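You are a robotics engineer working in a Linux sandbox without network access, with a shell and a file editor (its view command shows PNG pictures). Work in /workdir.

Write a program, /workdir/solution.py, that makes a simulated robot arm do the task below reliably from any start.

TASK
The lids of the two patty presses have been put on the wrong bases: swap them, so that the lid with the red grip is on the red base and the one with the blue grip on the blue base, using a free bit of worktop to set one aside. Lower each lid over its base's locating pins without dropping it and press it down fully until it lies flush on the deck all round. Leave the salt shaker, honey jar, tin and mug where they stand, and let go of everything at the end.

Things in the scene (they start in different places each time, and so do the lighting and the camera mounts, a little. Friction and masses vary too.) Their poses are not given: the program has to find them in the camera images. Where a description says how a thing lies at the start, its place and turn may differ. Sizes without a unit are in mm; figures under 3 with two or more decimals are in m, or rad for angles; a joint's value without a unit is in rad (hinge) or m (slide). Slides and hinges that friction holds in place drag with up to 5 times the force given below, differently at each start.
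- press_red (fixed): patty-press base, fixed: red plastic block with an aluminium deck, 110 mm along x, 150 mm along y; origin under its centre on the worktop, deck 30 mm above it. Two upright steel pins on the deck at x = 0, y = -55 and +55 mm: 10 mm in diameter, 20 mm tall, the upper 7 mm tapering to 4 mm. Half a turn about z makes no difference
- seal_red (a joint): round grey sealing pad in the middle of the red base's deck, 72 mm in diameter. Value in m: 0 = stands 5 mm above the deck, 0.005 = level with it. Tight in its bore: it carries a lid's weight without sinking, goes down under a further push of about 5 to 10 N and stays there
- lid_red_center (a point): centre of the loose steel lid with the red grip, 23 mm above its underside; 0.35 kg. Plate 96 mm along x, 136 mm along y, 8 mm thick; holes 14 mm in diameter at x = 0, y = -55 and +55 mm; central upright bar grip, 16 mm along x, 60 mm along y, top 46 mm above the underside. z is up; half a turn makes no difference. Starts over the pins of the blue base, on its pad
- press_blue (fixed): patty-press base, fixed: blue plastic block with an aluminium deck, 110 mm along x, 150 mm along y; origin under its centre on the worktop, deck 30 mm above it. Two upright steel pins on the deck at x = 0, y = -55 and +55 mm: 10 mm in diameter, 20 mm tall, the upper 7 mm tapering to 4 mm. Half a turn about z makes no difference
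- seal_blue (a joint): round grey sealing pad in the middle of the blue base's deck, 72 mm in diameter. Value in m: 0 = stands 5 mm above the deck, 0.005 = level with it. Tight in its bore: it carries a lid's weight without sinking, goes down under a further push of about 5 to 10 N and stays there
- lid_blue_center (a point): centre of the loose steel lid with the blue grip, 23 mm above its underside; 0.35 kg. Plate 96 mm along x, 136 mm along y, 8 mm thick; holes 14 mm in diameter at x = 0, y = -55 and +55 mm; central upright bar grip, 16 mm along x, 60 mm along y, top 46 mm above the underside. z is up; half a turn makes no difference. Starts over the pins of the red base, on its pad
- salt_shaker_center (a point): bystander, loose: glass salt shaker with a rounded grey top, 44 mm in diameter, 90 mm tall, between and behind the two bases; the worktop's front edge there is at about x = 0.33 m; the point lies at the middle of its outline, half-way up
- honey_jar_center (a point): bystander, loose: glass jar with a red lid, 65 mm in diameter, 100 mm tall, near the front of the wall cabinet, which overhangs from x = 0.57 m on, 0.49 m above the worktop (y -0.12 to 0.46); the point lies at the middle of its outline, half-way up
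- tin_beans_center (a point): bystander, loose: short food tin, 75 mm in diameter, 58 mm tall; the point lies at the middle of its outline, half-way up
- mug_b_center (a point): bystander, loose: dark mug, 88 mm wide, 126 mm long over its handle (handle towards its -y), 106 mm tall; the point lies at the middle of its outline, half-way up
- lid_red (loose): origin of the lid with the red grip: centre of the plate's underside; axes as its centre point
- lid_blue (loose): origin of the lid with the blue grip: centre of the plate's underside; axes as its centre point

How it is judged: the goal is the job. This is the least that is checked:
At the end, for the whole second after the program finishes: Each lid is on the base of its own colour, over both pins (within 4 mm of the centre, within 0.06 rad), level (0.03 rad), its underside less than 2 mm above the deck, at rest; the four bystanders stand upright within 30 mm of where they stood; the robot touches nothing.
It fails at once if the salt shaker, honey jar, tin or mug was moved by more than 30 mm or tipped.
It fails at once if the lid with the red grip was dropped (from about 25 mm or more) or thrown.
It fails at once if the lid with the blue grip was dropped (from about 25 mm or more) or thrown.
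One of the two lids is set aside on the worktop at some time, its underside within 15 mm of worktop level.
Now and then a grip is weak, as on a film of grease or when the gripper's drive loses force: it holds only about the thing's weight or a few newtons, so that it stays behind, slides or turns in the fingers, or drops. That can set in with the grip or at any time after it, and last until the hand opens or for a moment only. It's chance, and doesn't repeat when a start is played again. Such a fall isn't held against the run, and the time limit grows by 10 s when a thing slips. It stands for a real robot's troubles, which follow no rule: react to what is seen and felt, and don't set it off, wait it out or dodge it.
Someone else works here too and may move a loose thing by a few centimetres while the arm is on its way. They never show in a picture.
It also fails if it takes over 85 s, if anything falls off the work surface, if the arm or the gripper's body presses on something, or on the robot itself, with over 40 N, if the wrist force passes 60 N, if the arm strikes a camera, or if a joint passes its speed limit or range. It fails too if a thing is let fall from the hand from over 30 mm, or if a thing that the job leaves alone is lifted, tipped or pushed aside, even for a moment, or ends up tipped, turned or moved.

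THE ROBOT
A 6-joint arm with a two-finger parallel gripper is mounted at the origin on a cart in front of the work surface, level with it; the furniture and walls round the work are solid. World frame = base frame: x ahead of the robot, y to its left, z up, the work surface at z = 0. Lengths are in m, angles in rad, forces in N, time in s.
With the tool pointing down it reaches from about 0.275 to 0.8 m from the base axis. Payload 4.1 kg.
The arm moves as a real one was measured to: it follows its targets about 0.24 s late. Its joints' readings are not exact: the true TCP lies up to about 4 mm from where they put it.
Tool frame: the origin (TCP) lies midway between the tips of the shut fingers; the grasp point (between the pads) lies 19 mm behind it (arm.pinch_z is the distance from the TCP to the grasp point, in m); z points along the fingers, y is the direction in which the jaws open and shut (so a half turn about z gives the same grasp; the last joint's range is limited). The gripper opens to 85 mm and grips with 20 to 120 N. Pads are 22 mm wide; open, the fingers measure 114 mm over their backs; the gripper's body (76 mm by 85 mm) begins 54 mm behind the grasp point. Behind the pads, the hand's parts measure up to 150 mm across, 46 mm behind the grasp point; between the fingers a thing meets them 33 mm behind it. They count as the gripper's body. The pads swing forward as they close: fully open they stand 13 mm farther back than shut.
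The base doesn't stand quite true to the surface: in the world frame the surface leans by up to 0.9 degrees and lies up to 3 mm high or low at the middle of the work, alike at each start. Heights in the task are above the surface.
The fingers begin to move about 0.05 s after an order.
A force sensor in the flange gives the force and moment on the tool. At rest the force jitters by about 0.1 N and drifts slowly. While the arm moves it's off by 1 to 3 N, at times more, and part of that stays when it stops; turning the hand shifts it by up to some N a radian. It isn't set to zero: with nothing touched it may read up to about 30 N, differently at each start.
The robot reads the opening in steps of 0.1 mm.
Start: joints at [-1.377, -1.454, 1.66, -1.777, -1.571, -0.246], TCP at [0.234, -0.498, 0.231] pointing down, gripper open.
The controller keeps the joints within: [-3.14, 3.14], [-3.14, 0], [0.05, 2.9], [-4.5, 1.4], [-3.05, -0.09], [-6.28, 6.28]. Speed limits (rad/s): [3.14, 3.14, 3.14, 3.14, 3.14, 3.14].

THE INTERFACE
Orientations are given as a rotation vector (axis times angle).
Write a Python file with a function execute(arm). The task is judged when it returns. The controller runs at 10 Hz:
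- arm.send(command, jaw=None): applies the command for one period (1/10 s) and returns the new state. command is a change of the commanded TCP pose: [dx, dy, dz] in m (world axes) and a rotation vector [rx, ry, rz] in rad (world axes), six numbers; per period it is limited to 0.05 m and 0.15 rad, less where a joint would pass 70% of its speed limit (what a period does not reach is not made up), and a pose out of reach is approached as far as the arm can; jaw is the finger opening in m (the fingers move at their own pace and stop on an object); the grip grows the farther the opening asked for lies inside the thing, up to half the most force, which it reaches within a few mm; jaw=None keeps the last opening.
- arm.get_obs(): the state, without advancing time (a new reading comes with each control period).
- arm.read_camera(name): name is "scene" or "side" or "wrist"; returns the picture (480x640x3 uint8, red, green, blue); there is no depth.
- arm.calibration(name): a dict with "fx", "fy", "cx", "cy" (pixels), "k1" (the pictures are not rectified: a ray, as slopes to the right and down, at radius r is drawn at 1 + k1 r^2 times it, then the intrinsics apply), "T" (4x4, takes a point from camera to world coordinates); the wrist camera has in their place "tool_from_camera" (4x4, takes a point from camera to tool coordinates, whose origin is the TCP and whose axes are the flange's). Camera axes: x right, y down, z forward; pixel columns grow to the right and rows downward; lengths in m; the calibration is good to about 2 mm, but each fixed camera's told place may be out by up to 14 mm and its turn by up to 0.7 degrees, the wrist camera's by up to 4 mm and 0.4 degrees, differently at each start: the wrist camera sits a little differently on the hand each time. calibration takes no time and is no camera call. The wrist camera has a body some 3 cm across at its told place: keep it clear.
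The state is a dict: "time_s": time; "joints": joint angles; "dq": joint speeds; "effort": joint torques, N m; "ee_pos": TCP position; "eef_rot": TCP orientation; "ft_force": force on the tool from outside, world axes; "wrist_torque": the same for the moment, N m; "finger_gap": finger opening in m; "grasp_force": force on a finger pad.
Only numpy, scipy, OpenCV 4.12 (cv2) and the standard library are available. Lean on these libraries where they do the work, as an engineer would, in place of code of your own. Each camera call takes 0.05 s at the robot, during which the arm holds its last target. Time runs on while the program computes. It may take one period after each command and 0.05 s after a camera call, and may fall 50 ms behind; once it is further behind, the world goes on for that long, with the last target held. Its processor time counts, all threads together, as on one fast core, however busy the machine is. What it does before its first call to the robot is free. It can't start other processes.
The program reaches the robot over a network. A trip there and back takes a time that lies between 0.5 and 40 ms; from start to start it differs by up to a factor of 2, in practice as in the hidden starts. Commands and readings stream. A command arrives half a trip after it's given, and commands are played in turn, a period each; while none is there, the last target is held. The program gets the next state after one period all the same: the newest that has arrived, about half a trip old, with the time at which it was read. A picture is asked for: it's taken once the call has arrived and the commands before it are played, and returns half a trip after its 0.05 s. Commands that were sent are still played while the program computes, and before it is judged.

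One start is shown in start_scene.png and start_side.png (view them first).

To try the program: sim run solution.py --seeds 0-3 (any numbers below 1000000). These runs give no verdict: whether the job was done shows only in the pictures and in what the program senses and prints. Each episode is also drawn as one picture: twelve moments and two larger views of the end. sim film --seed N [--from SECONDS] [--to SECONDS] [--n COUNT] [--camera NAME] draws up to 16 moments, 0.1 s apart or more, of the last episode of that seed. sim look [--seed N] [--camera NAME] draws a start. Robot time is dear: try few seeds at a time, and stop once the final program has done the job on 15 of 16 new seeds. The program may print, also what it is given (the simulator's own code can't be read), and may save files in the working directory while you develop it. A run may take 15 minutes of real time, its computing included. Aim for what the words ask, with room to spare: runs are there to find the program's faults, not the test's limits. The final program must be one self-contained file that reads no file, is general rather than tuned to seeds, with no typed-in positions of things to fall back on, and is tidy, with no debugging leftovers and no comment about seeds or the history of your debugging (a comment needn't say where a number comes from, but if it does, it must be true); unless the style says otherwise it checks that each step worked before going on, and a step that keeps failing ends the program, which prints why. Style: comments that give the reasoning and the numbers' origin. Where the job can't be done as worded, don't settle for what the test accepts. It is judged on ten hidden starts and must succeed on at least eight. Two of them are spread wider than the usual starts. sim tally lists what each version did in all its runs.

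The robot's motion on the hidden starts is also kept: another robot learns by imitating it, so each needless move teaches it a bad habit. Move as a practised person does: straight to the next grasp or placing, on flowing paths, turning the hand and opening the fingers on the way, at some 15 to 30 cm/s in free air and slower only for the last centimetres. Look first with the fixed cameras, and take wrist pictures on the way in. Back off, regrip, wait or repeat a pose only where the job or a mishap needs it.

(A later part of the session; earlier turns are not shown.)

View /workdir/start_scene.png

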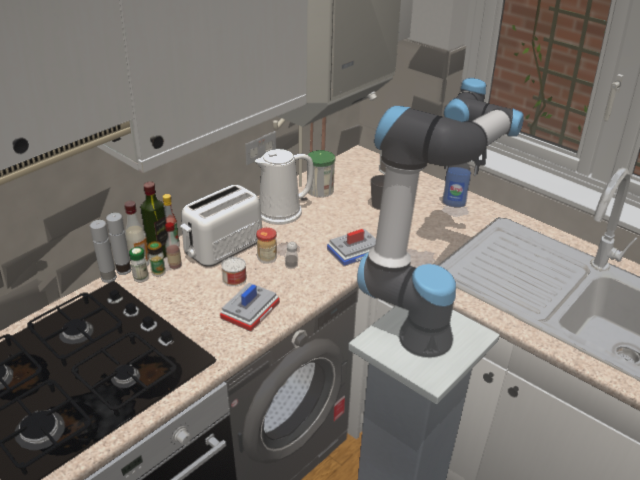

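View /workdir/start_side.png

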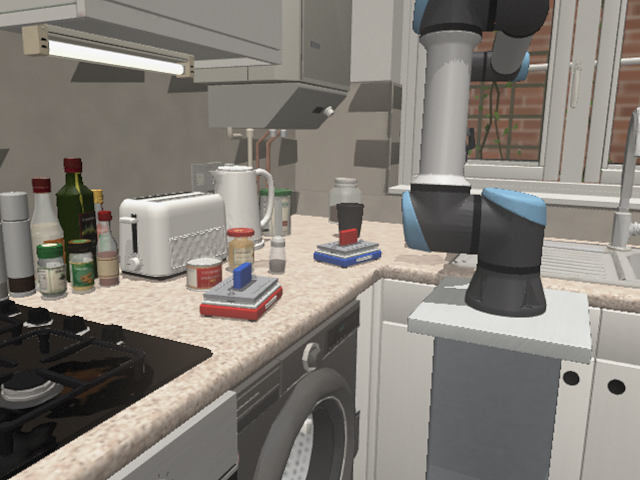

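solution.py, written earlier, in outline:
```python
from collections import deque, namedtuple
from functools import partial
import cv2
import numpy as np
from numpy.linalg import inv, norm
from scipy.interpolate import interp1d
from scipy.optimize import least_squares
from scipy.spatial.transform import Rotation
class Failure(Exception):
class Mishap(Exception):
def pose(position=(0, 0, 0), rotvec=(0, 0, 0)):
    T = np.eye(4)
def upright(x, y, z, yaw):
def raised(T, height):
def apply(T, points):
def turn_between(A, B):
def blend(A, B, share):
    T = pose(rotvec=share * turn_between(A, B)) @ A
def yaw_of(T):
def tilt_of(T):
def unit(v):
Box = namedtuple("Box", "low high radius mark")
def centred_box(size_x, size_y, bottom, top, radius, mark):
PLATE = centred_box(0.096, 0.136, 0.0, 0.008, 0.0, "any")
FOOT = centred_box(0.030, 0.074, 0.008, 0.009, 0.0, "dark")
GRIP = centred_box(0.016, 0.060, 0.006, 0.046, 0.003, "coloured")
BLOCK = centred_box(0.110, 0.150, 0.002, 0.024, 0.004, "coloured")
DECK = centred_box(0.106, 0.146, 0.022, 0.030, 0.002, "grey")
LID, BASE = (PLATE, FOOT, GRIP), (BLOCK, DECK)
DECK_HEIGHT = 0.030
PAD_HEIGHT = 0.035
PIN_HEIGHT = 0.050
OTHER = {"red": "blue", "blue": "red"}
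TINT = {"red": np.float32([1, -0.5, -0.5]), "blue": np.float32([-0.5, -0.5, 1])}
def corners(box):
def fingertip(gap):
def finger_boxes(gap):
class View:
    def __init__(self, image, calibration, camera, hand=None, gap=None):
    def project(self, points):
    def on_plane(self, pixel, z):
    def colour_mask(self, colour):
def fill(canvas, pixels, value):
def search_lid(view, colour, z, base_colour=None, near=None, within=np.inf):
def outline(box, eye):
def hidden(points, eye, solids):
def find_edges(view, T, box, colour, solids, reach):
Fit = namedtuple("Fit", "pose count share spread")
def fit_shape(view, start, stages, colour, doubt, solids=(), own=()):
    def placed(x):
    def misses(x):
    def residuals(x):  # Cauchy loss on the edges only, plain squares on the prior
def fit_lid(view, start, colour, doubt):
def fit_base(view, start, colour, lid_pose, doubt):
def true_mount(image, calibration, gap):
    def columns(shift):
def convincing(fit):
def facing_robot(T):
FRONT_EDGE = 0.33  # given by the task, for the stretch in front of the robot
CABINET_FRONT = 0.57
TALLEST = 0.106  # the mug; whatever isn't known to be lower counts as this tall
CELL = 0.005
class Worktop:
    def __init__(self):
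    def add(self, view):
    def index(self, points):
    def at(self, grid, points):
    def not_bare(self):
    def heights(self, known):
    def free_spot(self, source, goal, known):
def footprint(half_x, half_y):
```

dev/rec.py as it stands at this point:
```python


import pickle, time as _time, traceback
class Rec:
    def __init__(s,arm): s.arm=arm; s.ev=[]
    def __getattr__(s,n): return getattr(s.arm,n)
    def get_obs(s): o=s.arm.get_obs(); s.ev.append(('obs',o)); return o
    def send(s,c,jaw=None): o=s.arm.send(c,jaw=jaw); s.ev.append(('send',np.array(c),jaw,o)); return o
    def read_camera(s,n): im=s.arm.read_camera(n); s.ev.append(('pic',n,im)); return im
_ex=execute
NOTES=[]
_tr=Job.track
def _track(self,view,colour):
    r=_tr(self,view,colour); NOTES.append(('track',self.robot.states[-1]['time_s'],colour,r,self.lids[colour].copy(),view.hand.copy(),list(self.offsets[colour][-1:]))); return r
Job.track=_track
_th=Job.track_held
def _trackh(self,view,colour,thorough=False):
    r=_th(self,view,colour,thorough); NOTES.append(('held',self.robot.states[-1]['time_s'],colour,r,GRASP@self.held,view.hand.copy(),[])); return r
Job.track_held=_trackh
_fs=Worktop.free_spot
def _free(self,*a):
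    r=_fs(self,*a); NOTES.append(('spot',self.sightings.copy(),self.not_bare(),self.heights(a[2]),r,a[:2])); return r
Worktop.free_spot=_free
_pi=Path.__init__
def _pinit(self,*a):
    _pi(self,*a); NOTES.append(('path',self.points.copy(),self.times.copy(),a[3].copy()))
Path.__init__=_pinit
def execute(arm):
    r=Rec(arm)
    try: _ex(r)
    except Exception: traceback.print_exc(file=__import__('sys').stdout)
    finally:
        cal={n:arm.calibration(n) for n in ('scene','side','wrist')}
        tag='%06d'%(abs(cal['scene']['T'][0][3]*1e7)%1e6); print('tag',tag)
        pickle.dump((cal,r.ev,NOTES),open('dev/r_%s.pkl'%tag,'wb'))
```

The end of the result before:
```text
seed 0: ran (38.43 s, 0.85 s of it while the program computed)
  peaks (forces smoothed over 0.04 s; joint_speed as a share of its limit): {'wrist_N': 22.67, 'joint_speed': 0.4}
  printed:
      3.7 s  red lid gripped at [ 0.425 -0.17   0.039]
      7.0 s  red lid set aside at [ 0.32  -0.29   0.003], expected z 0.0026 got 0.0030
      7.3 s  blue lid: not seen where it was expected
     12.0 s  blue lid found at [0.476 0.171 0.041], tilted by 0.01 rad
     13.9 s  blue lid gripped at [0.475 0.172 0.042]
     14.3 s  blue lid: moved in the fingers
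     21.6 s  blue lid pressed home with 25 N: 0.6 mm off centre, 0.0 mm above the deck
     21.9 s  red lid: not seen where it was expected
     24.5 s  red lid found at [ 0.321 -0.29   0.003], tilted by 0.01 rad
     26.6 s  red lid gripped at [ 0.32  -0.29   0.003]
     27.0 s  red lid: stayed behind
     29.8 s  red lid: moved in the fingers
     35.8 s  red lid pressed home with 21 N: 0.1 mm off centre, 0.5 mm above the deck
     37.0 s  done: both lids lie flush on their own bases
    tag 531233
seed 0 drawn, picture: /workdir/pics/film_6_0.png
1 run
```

```bash
cd /workdir; cat > dev/an.py <<'E'
import sys,pickle; sys.path.insert(0,'.')
from solution import *
np.set_printoptions(precision=1,suppress=True,linewidth=220)
def show(T): return np.r_[T[:3,3]*1000,np.degrees(turn_between(np.eye(4),T))]
def load(tag): return pickle.load(open('dev/r_%s.pkl'%tag,'rb'))
def pics(ev):
    out=[]
    for i,e in enumerate(ev):
        if e[0]=='pic' and e[1]=='wrist' and i+1<len(ev): out.append((ev[i+1][-1]['time_s'],e[2],ev[i+1][-1]))
    return out
def timeline(tag,t0,t1):
    cal,ev,notes=load(tag); p=ev[0][1]['ee_pos'].copy(); L=[]; last=None; f0=ev[0][1]['ft_force']
    for e in ev:
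        if e[0]=='send':
            p=p+e[1][:3]; o=e[3]; v=0 if last is None else norm(o['ee_pos']-last['ee_pos'])/(o['time_s']-last['time_s']+1e-9); last=o
            L.append((o['time_s'],0,'%s %s v%3.0f F%s gap %.1f %.0f'%(p*1e3,o['ee_pos']*1e3,v*1e3,o['ft_force']-f0,o['finger_gap']*1e3,o['grasp_force'])))
    for n in notes:
        if n[0] in('track','held'): L.append((n[1],1,'      %s %s %s %s %s'%(n[0],n[2],n[3],show(n[4]),np.array(n[6])*[1e3,1e3,57,1] if n[6] else '')))
    for t,_,s in sorted(L,key=lambda x:x[:2]):
        if t0<=t<=t1: print('%.2f'%t,s)
def sheet(tag,times,f='dev/m.png'):
    P=pics(load(tag)[1]); ims=[]
    for t in times:
        q=min(P,key=lambda p:abs(p[0]-t)); im=q[1][...,::-1].copy(); cv2.putText(im,'%.2f'%q[0],(5,25),0,.8,(0,255,0),2); ims.append(im)
    while len(ims)%3: ims.append(ims[0]*0)
    cv2.imwrite(f,np.vstack([np.hstack(ims[i:i+3]) for i in range(0,len(ims),3)]))
def maps(tags,f='dev/w.png'):
    W=Worktop(); out=[]
    for tag in tags:
        notes=load(tag)[2]; n=[x for x in notes if x[0]=='spot'][0]; ps=[x for x in notes if x[0]=='path']
        a=np.dstack([n[2]*120+(n[1]==0)*40,np.uint8(n[3]*2000),np.uint8(n[3]*2000)]).astype('uint8'); b=cv2.cvtColor(np.uint8(ps[-1][3]*2000),cv2.COLOR_GRAY2BGR)
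        a=cv2.resize(a,None,fx=2,fy=2,interpolation=0); b=cv2.resize(b,None,fx=2,fy=2,interpolation=0)
        if n[4] is not None: cv2.polylines(a,[cv2.convexHull(np.int32(W.index(apply(upright(n[4][0],n[4][1],0,n[4][2]),corners(PLATE)))[:,::-1]*2))],True,(0,0,255),1)
        for k,q in enumerate(ps): cv2.polylines(b,[np.int32(W.index(q[1])[:,::-1]*2)],False,(0,0,255) if k%2 else (0,255,0),1)
        o=np.hstack([a[::-1,::-1],b[::-1,::-1]]).copy(); cv2.putText(o,tag+' '+' '.join('%.0f'%(q[1][:,2].max()*1e3) for q in ps),(5,20),0,.6,(0,0,255),2); out.append(o)
    if len(out)>4:
        if len(out)%2: out.append(out[0]*0)
        out=[np.hstack(out[i:i+2]) for i in range(0,len(out),2)]
    cv2.imwrite(f,np.vstack(out))
if __name__=='__main__':
    c=sys.argv[1]
    if c=='t': timeline(sys.argv[2],float(sys.argv[3]),float(sys.argv[4]))
    if c=='s': sheet(sys.argv[2],[float(x) for x in sys.argv[3:]])
    if c=='m': maps(sys.argv[2:])
E
python3 dev/an.py t 531233 0 7.4; python3 dev/an.py t 531233 12 22;python3 dev/an.py t 531233 26 30; python3 dev/an.py s 531233 3.7 5 13.9 14.3 19 21.5 26.6 27 29.8; python3 dev/an.py m 531233
```

View /workdir/dev/m.png

View /workdir/dev/w.png

```text
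0.65 [ 236.2 -493.7  230.2] [ 234.2 -497.6  231.3] v  0 F[-0.1 -0.1  0.2] gap 82.0 0
0.75 [ 241.3 -483.8  227.5] [ 234.7 -496.5  231. ] v 12 F[-0.5 -0.4  0.3] gap 68.7 0
0.75       track blue False [460.1 166.6  35.    0.    0.  -30. ] 
0.85 [ 253.1 -460.9  221.1] [ 236.8 -492.5  229.8] v 47 F[-0.4 -1.6  0.5] gap 54.1 0
0.85       track red False [ 403.5 -168.5   35.     0.     0.    15. ] 
0.93       track red False [ 403.5 -168.5   35.     0.     0.    15. ] 
1.02 [ 269.  -430.   212.5] [ 246.6 -474.1  224.8] v122 F[ 0.8 -0.1 -0. ] gap 50.0 0
1.12 [ 280.9 -406.9  206.1] [ 254.5 -459.4  220.7] v173 F[-0.7 -0.3  0.1] gap 50.0 0
1.12       track blue False [460.1 166.6  35.    0.    0.  -30. ] 
1.23 [ 296.8 -375.8  197.5] [ 265.3 -439.2  215.2] v235 F[-0.3 -1.  -0. ] gap 50.0 0
1.29       track red False [ 403.5 -168.5   35.     0.     0.    15. ] 
1.39 [ 312.8 -344.9  188.9] [ 285.3 -401.2  204.7] v265 F[-0.3  0.9 -0.9] gap 50.0 0
1.49 [ 324.5 -322.   182.6] [ 296.2 -380.1  198.8] v245 F[0.2 0.  0.1] gap 50.0 0
1.49       track blue False [460.1 166.6  35.    0.    0.  -30. ] 
1.59 [ 340.5 -291.   174. ] [ 308.3 -356.9  192.3] v270 F[-0.6  0.5  0.5] gap 50.0 0
1.66       track red True [ 424.5 -171.4   38.3    0.6   -0.7   16. ] [[ 0.   0.6 -0.6 60.5]]
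1.76 [ 366.6 -261.4  167. ] [ 329.  -317.1  181.2] v277 F[-0.5  0.5 -1.3] gap 50.0 0
1.86 [ 388.3 -231.3  158.2] [ 342.7 -296.1  175.6] v257 F[ 0.3 -1.6 -0.2] gap 50.0 0
1.86       track blue False [460.1 166.6  35.    0.    0.  -30. ] 
1.93       track red True [ 424.6 -171.2   37.     0.4   -1.    15.9] [[-0.8  0.4 -0.5 55.5]]
2.03 [ 406.6 -202.2  143.1] [ 372.2 -256.1  164.7] v291 F[1.2 0.4 0.2] gap 50.0 0
2.13 [ 420.7 -178.5  122.2] [ 386.3 -236.1  157.2] v256 F[-0.  -0.2  1. ] gap 50.0 0
2.13       track blue False [460.1 166.6  35.    0.    0.  -30. ] 
2.20       track red True [ 423.8 -172.9   40.7    0.2   -0.6   15.9] [[ -0.3   0.2  -0.3 105.8]]
2.30 [ 424.  -172.3  102.2] [ 408.4 -201.5  136.8] v275 F[0.6 1.7 0.5] gap 50.0 0
2.40 [ 423.7 -173.    81.2] [ 416.2 -188.3  124. ] v200 F[ 0.8  0.6 -0.1] gap 50.0 0
2.40       track blue False [460.1 166.6  35.    0.    0.  -30. ] 
2.48       track red True [ 425.4 -170.7   38.6    0.6   -0.4   15.9] [[-1.5 -0.2 -0.3 44.8]]
2.58 [ 424.7 -171.7   64.9] [ 422.1 -177.1   97.1] v169 F[ 0.4 -0.1  0.3] gap 50.0 0
2.67 [ 425.3 -170.8   54.1] [ 423.5 -174.7   84.5] v129 F[ 0.7  0.6 -0.1] gap 50.0 0
2.67       track blue False [460.1 166.6  35.    0.    0.  -30. ] 
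2.74       track red True [ 425.3 -170.5   39.8    0.6   -0.    16. ] [[-1.6 -0.6 -0.2 19.1]]
2.84 [ 425.3 -170.7   51.8] [ 424.7 -172.2   65.3] v116 F[ 0.4 -0.3 -0.4] gap 50.0 0
2.94 [ 425.3 -170.7   51.8] [ 425.1 -171.5   58.8] v 66 F[1.6 0.5 0.1] gap 50.0 0
3.04 [ 425.3 -170.7   51.8] [ 425.2 -171.    55.2] v 37 F[0.8 0.4 0.1] gap 50.0 0
3.11       track red True [ 425.2 -170.4   39.2    0.6    0.5   16. ] [[-1.5 -0.7 -0.3  4.3]]
3.21 [ 425.4 -170.5   51.2] [ 425.2 -170.7   52.7] v 15 F[ 0.6 -0.4 -0.2] gap 50.0 0
3.31 [ 425.4 -170.5   51.2] [ 425.3 -170.7   52. ] v  6 F[ 0.7 -0.3 -0.2] gap 46.4 0
3.41 [ 425.4 -170.5   51.2] [ 425.3 -170.6   51.6] v  4 F[ 0.  -0.4  0.1] gap 31.8 0
3.51 [ 425.4 -170.5   51.2] [ 425.4 -170.6   51.4] v  2 F[0.2 0.1 0.1] gap 16.7 0
3.61 [ 425.4 -170.5   51.2] [ 425.4 -170.7   51.4] v  1 F[-1.8  0.   3.6] gap 15.2 62
3.68       held red True [ 0.2  0.2 -0.8 -0.1  0.2 -0. ] 
3.83 [ 425.4 -170.5   55.7] [ 425.4 -170.7   51.4] v  0 F[-1.1 -0.9  1.4] gap 15.2 61
3.93 [ 425.4 -170.5   67.2] [ 425.1 -170.4   52.3] v  9 F[-0.9 -0.1 -5.1] gap 15.2 60
4.03 [ 425.4 -170.5   93.8] [ 425.  -170.4   56.8] v 45 F[-0.4  0.1 -5.2] gap 15.2 60
4.10       held red True [ 0.2  0.2 -1.  -0.2  0.1  0. ] 
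4.20 [ 425.4 -170.5  126.1] [ 425.5 -170.7   77.2] v122 F[ 1.  -0.3 -4.2] gap 15.2 60
4.30 [ 424.9 -171.1  142.1] [ 425.6 -170.8   93.7] v165 F[ 0.9 -0.2 -5. ] gap 15.2 60
4.40 [ 414.6 -182.9  146. ] [ 425.8 -171.4  113.2] v196 F[ 0.3  0.9 -3.6] gap 15.2 60
4.50 [ 393.2 -207.4  148.5] [ 422.8 -174.8  128.7] v161 F[ 1.8  1.3 -3.6] gap 15.2 60
4.57       held red True [ 0.2  0.2 -1.  -0.2  0.1  0. ] 
4.67 [ 369.2 -234.8  148.9] [ 406.7 -193.1  142.3] v168 F[ 1.1  0.3 -4.3] gap 15.2 60
4.77 [ 352.3 -254.3  141.7] [ 393.8 -208.1  145.6] v200 F[ 0.  -0.1 -3.2] gap 15.2 60
4.87 [ 334.  -275.2  118.6] [ 378.  -226.9  145.3] v246 F[ 0.9 -0.  -2.3] gap 15.2 60
4.94       held red True [ 0.2  0.2 -0.9  0.1  0.1  0. ] 
5.04 [ 323.4 -287.3   87.2] [ 350.6 -258.3  130.1] v254 F[ 0.2 -0.9 -3.1] gap 15.2 60
5.14 [ 320.8 -290.3   67.6] [ 339.7 -271.1  115.8] v220 F[-1.3 -1.4 -5. ] gap 15.2 60
5.24 [ 320.2 -290.8   48.6] [ 331.2 -280.6   96.5] v231 F[ 0.5 -1.3 -3.7] gap 15.2 60
5.31       held red True [ 0.2  0.2 -1.2 -0.3  0.   0.1] 
5.41 [ 320.2 -290.7   36.2] [ 323.6 -288.1   66.3] v193 F[-0.3  0.4 -4.9] gap 15.2 60
5.51 [ 320.2 -290.6   29.6] [ 321.8 -289.7   53.6] v129 F[ 0.2 -0.7 -3.8] gap 15.2 60
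5.61 [ 320.1 -290.6   23.3] [ 320.9 -290.2   42.9] v107 F[ 0.3  0.5 -3.6] gap 15.2 60
5.68       held red True [ 0.2  0.2 -1.2 -0.2  0.   0. ] 
5.78 [ 320.1 -290.5   19. ] [ 320.2 -290.4   29.7] v 76 F[ 0.6 -0.3 -3.6] gap 15.2 60
5.88 [ 320.  -290.5   17.3] [ 320.1 -290.4   25. ] v 46 F[ 0.9 -0.4 -3.2] gap 15.2 60
5.98 [ 320.  -290.5   17.3] [ 320.  -290.3   21.4] v 36 F[ 0.5  0.3 -3.3] gap 15.2 60
6.08 [ 320.  -290.5   17.3] [ 319.9 -290.3   19.2] v 23 F[ 0.5  0.8 -4.3] gap 15.2 60
6.18 [ 320.  -290.5   17.3] [ 319.9 -290.2   18. ] v 11 F[ 0.6  0.3 -3.7] gap 15.2 60
6.28 [ 320.  -290.5   17. ] [ 319.9 -290.3   17.5] v  5 F[ 0.3  0.2 -4.1] gap 15.2 60
6.38 [ 320.  -290.5   16.5] [ 319.9 -290.3   17.2] v  3 F[ 0.8  0.2 -3.8] gap 15.2 60
6.48 [ 320.  -290.5   16.2] [ 319.9 -290.3   16.9] v  3 F[ 0.6  0.2 -3.6] gap 15.2 60
6.58 [ 320.  -290.5   15.9] [ 319.9 -290.3   16.5] v  4 F[ 0.5  0.4 -2.8] gap 15.2 60
6.68 [ 320.  -290.5   15.5] [ 320.  -290.4   16.3] v  3 F[ 0.5  0.9 -0.2] gap 15.2 61
6.78 [ 320.  -290.5   15.3] [ 320.1 -290.6   16.1] v  3 F[-0.6  2.   5.3] gap 15.2 62
6.88 [ 320.  -290.5   16.1] [ 320.1 -290.6   15.9] v  2 F[0.5 0.6 0.2] gap 18.7 0
6.98 [ 320.  -290.5   16.1] [ 320.  -290.5   15.7] v  3 F[0.2 0.5 0.4] gap 33.4 0
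7.08 [ 320.  -290.5   20.7] [ 320.  -290.4   15.9] v  2 F[ 0.5  0.4 -0. ] gap 48.3 0
7.18 [ 320.  -290.5   32.2] [ 320.  -290.4   17.3] v 14 F[ 0.3  0.7 -0.3] gap 50.0 0
7.28 [ 320.  -290.5   58.8] [ 320.  -290.4   22. ] v 47 F[ 0.9 -0.1 -1.6] gap 50.0 0
7.35       track blue False [460.1 166.6  35.    0.    0.  -30. ] 
12.29 [463.4 167.5 147.9] [460.1 166.6 150. ] v  2 F[ 3.2 -2.9 -0.4] gap 50.0 0
12.39 [471.3 169.5 139.9] [461.1 166.9 149.4] v 11 F[ 2.5 -2.7 -0.1] gap 50.0 0
12.47       track blue True [475.9 171.6  41.2   0.8   0.  -33.4] [[ 1.7 -0.2  0.  29.6]]
12.57 [475.6 170.7 113.5] [467.  168.4 144. ] v 47 F[ 3.  -1.6  0.8] gap 50.0 0
12.67 [475.8 171.   87.9] [470.8 169.3 135. ] v 97 F[ 2.6 -3.1  0.8] gap 50.0 0
12.73       track blue True [475.3 171.4  42.8   0.6   0.5 -33.3] [[ 1.9 -0.1 -0.  47.4]]
12.83 [475.2 171.   72.4] [474.6 170.4 107.3] v168 F[ 2.8 -3.   0.5] gap 50.0 0
12.93 [475.3 171.2  61. ] [475.4 170.7  93.1] v142 F[ 3.4 -3.   0.1] gap 50.0 0
13.01       track blue True [475.3 171.7  41.9   0.6   0.4 -33.4] [[ 1.5 -0.4 -0.5 17.8]]
13.11 [475.4 171.6  53.9] [475.4 171.   72. ] v120 F[ 3.3 -2.3 -0.4] gap 50.0 0
13.21 [475.4 171.6  53.9] [475.5 171.2  64.4] v 77 F[ 3.6 -3.3 -0.2] gap 50.0 0
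13.31 [475.4 171.6  53.9] [475.4 171.4  59.1] v 52 F[ 3.2 -3.1 -0.3] gap 50.0 0
13.38       track blue True [475.2 171.9  42.2   0.6   0.4 -33.3] [[ 2.  -0.6 -0.  13.8]]
13.47 [475.3 171.8  54.2] [475.4 171.5  55.3] v 23 F[ 2.5 -2.5  0.1] gap 50.0 0
13.57 [475.3 171.8  54.2] [475.3 171.6  54.6] v  7 F[ 3.  -2.6 -0.1] gap 46.4 0
13.68 [475.3 171.8  54.2] [475.3 171.7  54.4] v  2 F[ 3.  -2.6  0.1] gap 31.8 0
13.78 [475.3 171.8  54.2] [475.3 171.7  54.3] v  1 F[ 3.1 -2.7  0.1] gap 16.7 0
13.88 [475.3 171.8  54.2] [475.4 171.8  54.3] v  1 F[ 2.8 -2.6  1.6] gap 15.2 61
13.94       held blue True [ 0.2  0.  -0.9 -0.3  0.2  0.1] 
14.04 [475.3 171.8  58.8] [475.3 171.8  54.3] v  0 F[ 3.7 -2.4 -1. ] gap 15.2 61
14.14 [475.3 171.8  70.2] [475.  171.7  55.3] v 10 F[ 3.2 -2.3 -4.5] gap 15.2 61
14.24 [475.3 171.8  96.6] [474.9 171.7  59.8] v 46 F[ 3.1 -3.1 -5.1] gap 15.2 61
14.32       held blue False [ 0.2  0.  -0.9 -0.3  0.2  0.1] 
14.42 [475.3 171.8  93.6] [475.6 171.8  80.7] v119 F[ 3.7 -2.7 -3. ] gap 15.2 61
14.52 [475.2 171.7  86.4] [475.5 171.8  88.1] v 73 F[ 3.2 -2.4 -2.7] gap 15.2 61
14.62 [475.1 171.7  77.9] [475.4 171.8  89.2] v 12 F[ 3.1 -3.1 -3.4] gap 15.2 61
14.72 [475.  171.7  70.7] [475.2 171.8  85.8] v 34 F[ 3.  -2.9 -3.1] gap 15.2 61
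14.82 [475.  171.7  67.7] [475.1 171.7  80. ] v 58 F[ 3.1 -2.7 -3. ] gap 15.2 61
14.92 [475.  171.7  67.7] [474.9 171.7  74.5] v 55 F[ 3.5 -3.4 -4.1] gap 15.2 61
15.02 [475.  171.7  67.7] [474.8 171.7  70.9] v 37 F[ 2.9 -2.9 -3.9] gap 15.2 61
15.12 [475.  171.7  67.7] [474.8 171.7  69. ] v 19 F[ 2.9 -2.7 -3.2] gap 15.2 61
15.22 [475.  171.7  67.7] [474.8 171.7  68.1] v  9 F[ 3.  -3.  -3.1] gap 15.2 61
15.28       held blue True [ 0.2  0.  -0.7 -0.2  0.1  0. ] 
15.38 [475.  171.7  72.3] [474.8 171.7  67.6] v  3 F[ 2.9 -3.2 -3.5] gap 15.2 61
15.48 [475.  171.7  83.7] [474.7 171.7  68.8] v 11 F[ 2.5 -2.8 -3.7] gap 15.2 61
15.58 [475.  171.3 108.4] [474.7 171.7  73.3] v 46 F[ 3.7 -3.3 -5.2] gap 15.2 61
15.66       held blue True [ 0.2  0.  -0.7 -0.2  0.1  0. ] 
15.76 [472.7 155.7 129.9] [475.2 171.4  93.5] v116 F[ 4.5 -1.6 -4.6] gap 15.2 61
15.86 [469.4 132.9 141.2] [474.6 167.1 106.6] v137 F[ 3.7 -0.6 -4.6] gap 15.2 61
15.96 [466.  109.6 146.9] [473.3 155.7 120.9] v184 F[ 3.8 -1.1 -3.8] gap 15.2 61
16.06 [461.7  80.  149. ] [471.1 138.3 132.6] v211 F[ 4.3 -1.7 -3.2] gap 15.2 61
16.12       held blue True [ 0.2  0.1 -0.6 -0.   0.2  0.1] 
16.23 [457.8  52.5 149. ] [466.1 103.1 143.9] v224 F[ 3.7 -2.3 -3.4] gap 15.2 61
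16.32 [454.9  32.9 149. ] [463.2  83.6 146.6] v199 F[ 3.3 -1.7 -3.3] gap 15.2 61
16.43 [452.2  13.8 149. ] [460.2  62.9 147.9] v210 F[ 2.  -2.7 -3.4] gap 15.2 61
16.52 [448.5 -11.8 149. ] [457.2  42.6 148.4] v205 F[ 2.5 -0.3 -3.1] gap 15.2 61
16.59       held blue True [ 0.2  0.  -0.6  0.1  0.2  0.1] 
16.69 [444.7 -37.6 149. ] [452.3   9.3 148.7] v202 F[ 0.9 -0.1 -3.7] gap 15.2 61
16.79 [441.8 -57.3 149. ] [449.6  -8.6 148.8] v181 F[ 2.2 -0.2 -4.1] gap 15.2 61
16.89 [438.9 -77.7 149. ] [446.8 -28.1 148.8] v197 F[ 3.2 -0.8 -3.5] gap 15.2 61
16.99 [ 434.6 -107.1  148.7] [443.9 -48.2 148.8] v203 F[ 2.1 -0.2 -3.4] gap 15.2 61
17.07       held blue True [ 0.2  0.  -0.7 -0.3  0.1  0.1] 
17.17 [ 430.  -139.3  147.2] [438.7 -85.2 148.6] v213 F[ 1.   0.6 -2.9] gap 15.2 61
17.27 [ 427.  -159.9  145. ] [ 435.8 -105.1  148.1] v201 F[ 1.2  0.1 -3. ] gap 15.2 61
17.37 [ 425.2 -171.8  133.6] [ 432.8 -127.2  147. ] v224 F[ 1.  -0.7 -3.6] gap 15.2 61
17.43       held blue True [ 0.2 -0.  -0.6 -0.3  0.2  0.1] 
17.53 [ 425.  -171.4  106.8] [ 428.2 -156.   139.5] v181 F[ 0.6 -0.3 -4.3] gap 15.2 61
17.63 [ 424.9 -171.1   90.2] [ 427.  -164.5  129.4] v133 F[ 0.7  0.4 -3.3] gap 15.2 61
17.73 [ 424.7 -170.9   74.5] [ 426.1 -168.4  114. ] v159 F[-0.4  0.1 -3.4] gap 15.2 61
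17.81       held blue True [ 0.2  0.  -0.7 -0.4  0.1  0. ] 
17.91 [ 424.6 -170.9   64.1] [ 425.2 -170.5   88.3] v148 F[ 0.6  0.4 -4. ] gap 15.2 61
18.01 [ 424.6 -170.8   58.7] [ 425.  -170.8   78.2] v101 F[ 0.5  0.3 -3.6] gap 15.2 61
18.11 [ 424.5 -170.7   53.5] [ 424.7 -170.8   69.5] v 87 F[ 0.3  0.1 -3.7] gap 15.2 61
18.18       held blue True [ 0.2  0.  -0.6 -0.2  0.2  0.1] 
18.27 [ 424.5 -170.6   49.9] [ 424.5 -170.6   59. ] v 63 F[ 0.7 -0.2 -3.6] gap 15.2 61
18.38 [ 424.5 -170.6   49.7] [ 424.5 -170.6   55.1] v 39 F[ 0.6  0.1 -2.6] gap 15.2 61
18.48 [ 424.5 -170.6   49.7] [ 424.4 -170.5   52.3] v 28 F[ 1.  -0.  -3.2] gap 15.2 61
18.57 [ 424.5 -170.6   49.7] [ 424.5 -170.6   51. ] v 13 F[-0.7  1.2  8.7] gap 15.2 62
18.68 [ 424.5 -170.6   49.7] [ 424.7 -170.8   50.7] v  5 F[-1.   1.5  8.6] gap 15.2 62
18.77 [ 424.5 -170.6   49.5] [ 424.7 -170.8   50.4] v  3 F[-1.3  1.4  8.3] gap 15.2 62
18.88 [ 424.5 -170.6   49.2] [ 424.7 -170.8   50.2] v  2 F[-1.2  1.2  8.2] gap 15.2 62
18.98 [ 424.4 -170.6   49. ] [ 424.7 -170.8   49.9] v  2 F[-1.1  0.8  8.2] gap 15.2 62
19.07 [ 424.4 -170.6   48.7] [ 424.7 -170.8   49.7] v  2 F[-0.5  0.5  8.2] gap 15.2 62
19.18 [ 424.4 -170.5   48.5] [ 424.7 -170.8   49.5] v  2 F[-0.6  1.2  8.3] gap 15.2 62
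19.27 [ 424.4 -170.5   48.3] [ 424.7 -170.8   49.3] v  2 F[-0.5  1.1  8.3] gap 15.2 62
19.38 [ 424.4 -170.5   48.1] [ 424.7 -170.8   49.1] v  2 F[-0.7  0.9  7.9] gap 15.2 62
19.48 [ 424.4 -170.5   47.9] [ 424.7 -170.8   48.9] v  2 F[-0.4  0.8  7.9] gap 15.2 62
19.57 [ 424.4 -170.5   47.7] [ 424.7 -170.8   48.6] v  2 F[0.2 1.1 8.3] gap 15.2 62
19.68 [ 424.3 -170.5   47.4] [ 424.7 -170.8   48.4] v  2 F[-0.1  1.   8.4] gap 15.2 62
19.77 [ 424.3 -170.5   47.2] [ 424.7 -170.8   48.2] v  2 F[-0.1  1.   8.6] gap 15.2 62
19.88 [ 424.3 -170.5   47. ] [ 424.7 -170.8   48. ] v  2 F[-0.2  0.8  8.5] gap 15.2 62
19.98 [ 424.3 -170.5   46.8] [ 424.7 -170.8   47.8] v  2 F[0.1 0.7 8.6] gap 15.2 62
20.07 [ 424.3 -170.5   46.6] [ 424.7 -170.8   47.6] v  2 F[0.3 1.1 8.7] gap 15.2 62
20.18 [ 424.3 -170.4   46.4] [ 424.7 -170.8   47.4] v  2 F[0.6 1.  8.9] gap 15.2 62
20.27 [ 424.3 -170.4   46.2] [ 424.7 -170.8   47.2] v  2 F[0.2 0.7 8.5] gap 15.2 62
20.38 [ 424.3 -170.4   46. ] [ 424.7 -170.7   47. ] v  2 F[0.2 0.5 8.5] gap 15.2 62
20.48 [ 424.3 -170.4   45.8] [ 424.7 -170.7   46.8] v  2 F[0.6 0.6 8.5] gap 15.2 62
20.57 [ 424.3 -170.4   45.6] [ 424.7 -170.7   46.6] v  2 F[0.8 0.5 8.4] gap 15.2 62
20.68 [ 424.3 -170.4   45.4] [ 424.7 -170.7   46.4] v  2 F[0.8 0.5 8.2] gap 15.2 62
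20.77 [ 424.3 -170.4   45.2] [ 424.7 -170.7   46.2] v  2 F[0.5 0.5 8.4] gap 15.2 62
20.88 [ 424.3 -170.4   45. ] [ 424.7 -170.7   46.1] v  1 F[-0.7  2.2 13. ] gap 15.2 63
20.98 [ 424.3 -170.4   44.9] [ 424.8 -170.8   46. ] v  1 F[-1.4  2.7 15.9] gap 15.2 63
21.04       held blue False [ 0.2  0.  -0.6 -0.2  0.2  0.1] 
21.14 [ 424.3 -170.3   44.8] [ 424.9 -170.9   46. ] v  1 F[-2.4  2.9 20.3] gap 15.2 64
21.24 [ 424.2 -170.3   44.8] [ 424.9 -170.9   46. ] v  1 F[-2.6  2.9 21.7] gap 15.2 64
21.32       held blue True [ 0.1 -0.  -0.5 -0.4  0.2  0.1] 
21.42 [ 424.2 -170.3   45.9] [ 424.7 -170.7   45.6] v  3 F[1.  0.8 0.2] gap 18.8 0
21.52 [ 424.2 -170.3   45.9] [ 424.2 -170.3   45.2] v  8 F[ 0.6  0.5 -0.1] gap 33.4 0
21.68 [ 424.2 -170.3   50.5] [ 424.2 -170.3   45.7] v  3 F[ 0.8  0.6 -0.9] gap 50.0 0
21.78 [ 424.2 -170.3   62. ] [ 424.2 -170.3   47.1] v 14 F[ 1.2  0.9 -0.7] gap 50.0 0
21.88 [ 424.2 -170.3   87.6] [ 424.1 -170.3   51.7] v 47 F[ 0.7 -0.2 -0.6] gap 50.0 0
21.95       track red False [ 320.1 -290.1    3.     0.6    0.5   16. ] [[-1.5 -0.7 -0.3  4.3]]
26.07 [ 320.3 -290.5   15.5] [ 320.6 -290.4   17.9] v 18 F[ 0.6 -0.1  1.2] gap 50.0 0
26.17 [ 320.3 -290.5   15.5] [ 320.5 -290.5   17. ] v  9 F[ 0.5 -0.2  0.3] gap 50.0 0
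26.27 [ 320.3 -290.5   15.5] [ 320.4 -290.5   16.2] v  7 F[ 0.4 -0.3 -0.1] gap 46.4 0
26.37 [ 320.3 -290.5   15.5] [ 320.4 -290.5   15.8] v  4 F[ 0.3 -0.6 -0.1] gap 31.8 0
26.47 [ 320.3 -290.5   15.5] [ 320.4 -290.5   15.6] v  2 F[ 0.5 -0.4  0. ] gap 16.7 0
26.57 [ 320.3 -290.5   15.5] [ 320.4 -290.6   15.8] v  2 F[-0.4  0.7  5.6] gap 15.2 59
26.64       held red True [ 0.1 -0.  -0.7 -0.2  0.2  0. ] 
26.74 [ 320.3 -290.5   20.1] [ 320.4 -290.6   15.8] v  0 F[ 0.7 -1.   1.1] gap 15.2 59
26.84 [ 320.3 -290.5   31.5] [ 320.2 -290.2   16.6] v 10 F[-0.4 -0.5 -4.3] gap 15.2 58
26.94 [ 320.4 -290.3   58.1] [ 320.2 -290.2   21.2] v 46 F[ 0.2  2.1 -6. ] gap 15.0 64
27.01       held red True [ 0.2  0.  -5.1 -0.1  0.1  0.1] 
27.11 [ 320.4 -290.3   55. ] [ 320.5 -290.7   41.2] v120 F[ 1.5  0.4 -3.5] gap 15.0 64
27.21 [ 320.3 -290.3   47.5] [ 320.6 -290.6   49. ] v 78 F[-0.2  0.2 -3.2] gap 15.0 64
27.31 [ 320.3 -290.2   38.6] [ 320.5 -290.5   50.4] v 14 F[ 0.9 -0.  -4.1] gap 15.0 64
27.41 [ 320.2 -290.2   31.1] [ 320.3 -290.3   46.8] v 36 F[ 0.6  0.2 -2.9] gap 15.0 64
27.51 [ 320.2 -290.2   28. ] [ 320.3 -290.2   40.9] v 59 F[ 1.   0.7 -2.9] gap 15.0 64
27.61 [ 320.2 -290.2   28. ] [ 320.2 -290.1   35.1] v 57 F[ 0.4  0.3 -3.7] gap 15.0 64
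27.71 [ 320.2 -290.2   28. ] [ 320.1 -290.    31.3] v 38 F[ 0.2  0.2 -3.6] gap 15.0 64
27.81 [ 320.2 -290.2   28. ] [ 320.1 -290.    29.4] v 20 F[ 0.3 -0.1 -3.3] gap 15.0 64
27.91 [ 320.2 -290.2   28. ] [ 320.1 -290.    28.5] v  9 F[ 0.4 -0.  -3.5] gap 15.0 64
27.98       held red True [ 0.2 -0.  -5.1 -0.2  0.1  0.1] 
28.08 [ 320.2 -290.2   32.6] [ 320.1 -290.    28. ] v  3 F[ 0.4  0.1 -3.7] gap 15.0 64
28.18 [ 320.2 -290.2   44. ] [ 320.  -289.9   29.1] v 11 F[ 0.1 -0.  -4.7] gap 15.0 64
28.28 [ 320.3 -289.9   70.6] [ 320.  -289.9   33.7] v 46 F[-0.   0.3 -5.2] gap 15.0 64
28.35       held red True [ 0.2  0.  -5.2 -0.2  0.1  0.1] 
28.45 [ 323.5 -280.4  104.9] [ 320.4 -290.2   54. ] v122 F[-0.3 -0.4 -5.4] gap 15.0 64
28.55 [ 328.6 -265.5  126.6] [ 321.4 -287.8   71.1] v173 F[-0.5 -1.3 -5.7] gap 15.0 64
28.65 [ 335.4 -245.5  142.6] [ 324.3 -281.1   92.9] v230 F[ 1.1 -0.7 -3.5] gap 15.0 64
28.75 [ 346.  -214.3  152.9] [ 328.9 -268.9  113.8] v247 F[-1.1 -2.  -2.6] gap 15.0 64
28.82       held red True [ 0.1  0.  -5.2 -0.2  0.2  0.2] 
28.92 [ 356.6 -182.9  153.5] [ 339.9 -237.4  139.2] v252 F[ 0.8 -0.5 -3.4] gap 15.0 64
29.02 [ 364.2 -160.6  153.5] [ 346.5 -217.3  146.6] v224 F[ 1.3 -0.1 -2.7] gap 15.0 64
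29.12 [ 371.6 -138.8  153.5] [ 354.2 -194.6  150.3] v242 F[ 2.   0.1 -2.8] gap 15.0 64
29.22 [ 381.4 -110.   153.5] [ 361.9 -171.9  152. ] v240 F[ 1.5 -1.8 -4. ] gap 15.0 64
29.29       held red True [ 0.2 -0.  -5.1 -0.3  0.2  0.1] 
29.39 [391.  -81.8 153.5] [ 374.9 -132.9  153. ] v235 F[ 0.4 -0.3 -3.9] gap 15.0 64
29.49 [398.  -61.  153.5] [ 381.3 -113.6  153.2] v203 F[ 0.7 -0.4 -3.6] gap 15.0 64
29.59 [405.1 -40.2 153.5] [388.5 -92.6 153.2] v221 F[ 0.7 -0.6 -4.3] gap 15.0 64
29.69 [414.7 -12.  153.5] [395.6 -71.5 153.2] v223 F[ 1.8 -1.8 -5.2] gap 15.0 64
29.76       held red False [ 0.2 -0.  -5.1 -0.3  0.2  0.1] 
29.86 [413.9 -14.5 153.4] [407.6 -36.1 153.3] v225 F[ 2.9  0.7 -4. ] gap 15.0 64
29.96 [411.9 -20.9 153.4] [411.1 -24.2 153.2] v123 F[ 3.   0.4 -3.9] gap 15.0 64
Traceback (most recent call last):
  File "/workdir/dev/an.py", line 43, in <module>
    if c=='s': sheet(sys.argv[2],[float(x) for x in sys.argv[3:]])
               ~~~~~^^^^^^^^^^^^^^^^^^^^^^^^^^^^^^^^^^^^^^^^^^^^^^
  File "/workdir/dev/an.py", line 22, in sheet
    P=pics(load(tag)[1]); ims=[]
  File "/workdir/dev/an.py", line 9, in pics
    if e[0]=='pic' and e[1]=='wrist' and i+1<len(ev): out.append((ev[i+1][-1]['time_s'],e[2],ev[i+1][-1]))
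                                                                  ~~~~~~~~~~~^^^^^^^^^^
IndexError: only integers, slices (`:`), ellipsis (`...`), numpy.newaxis (`None`) and integer or boolean arrays are valid indices
```

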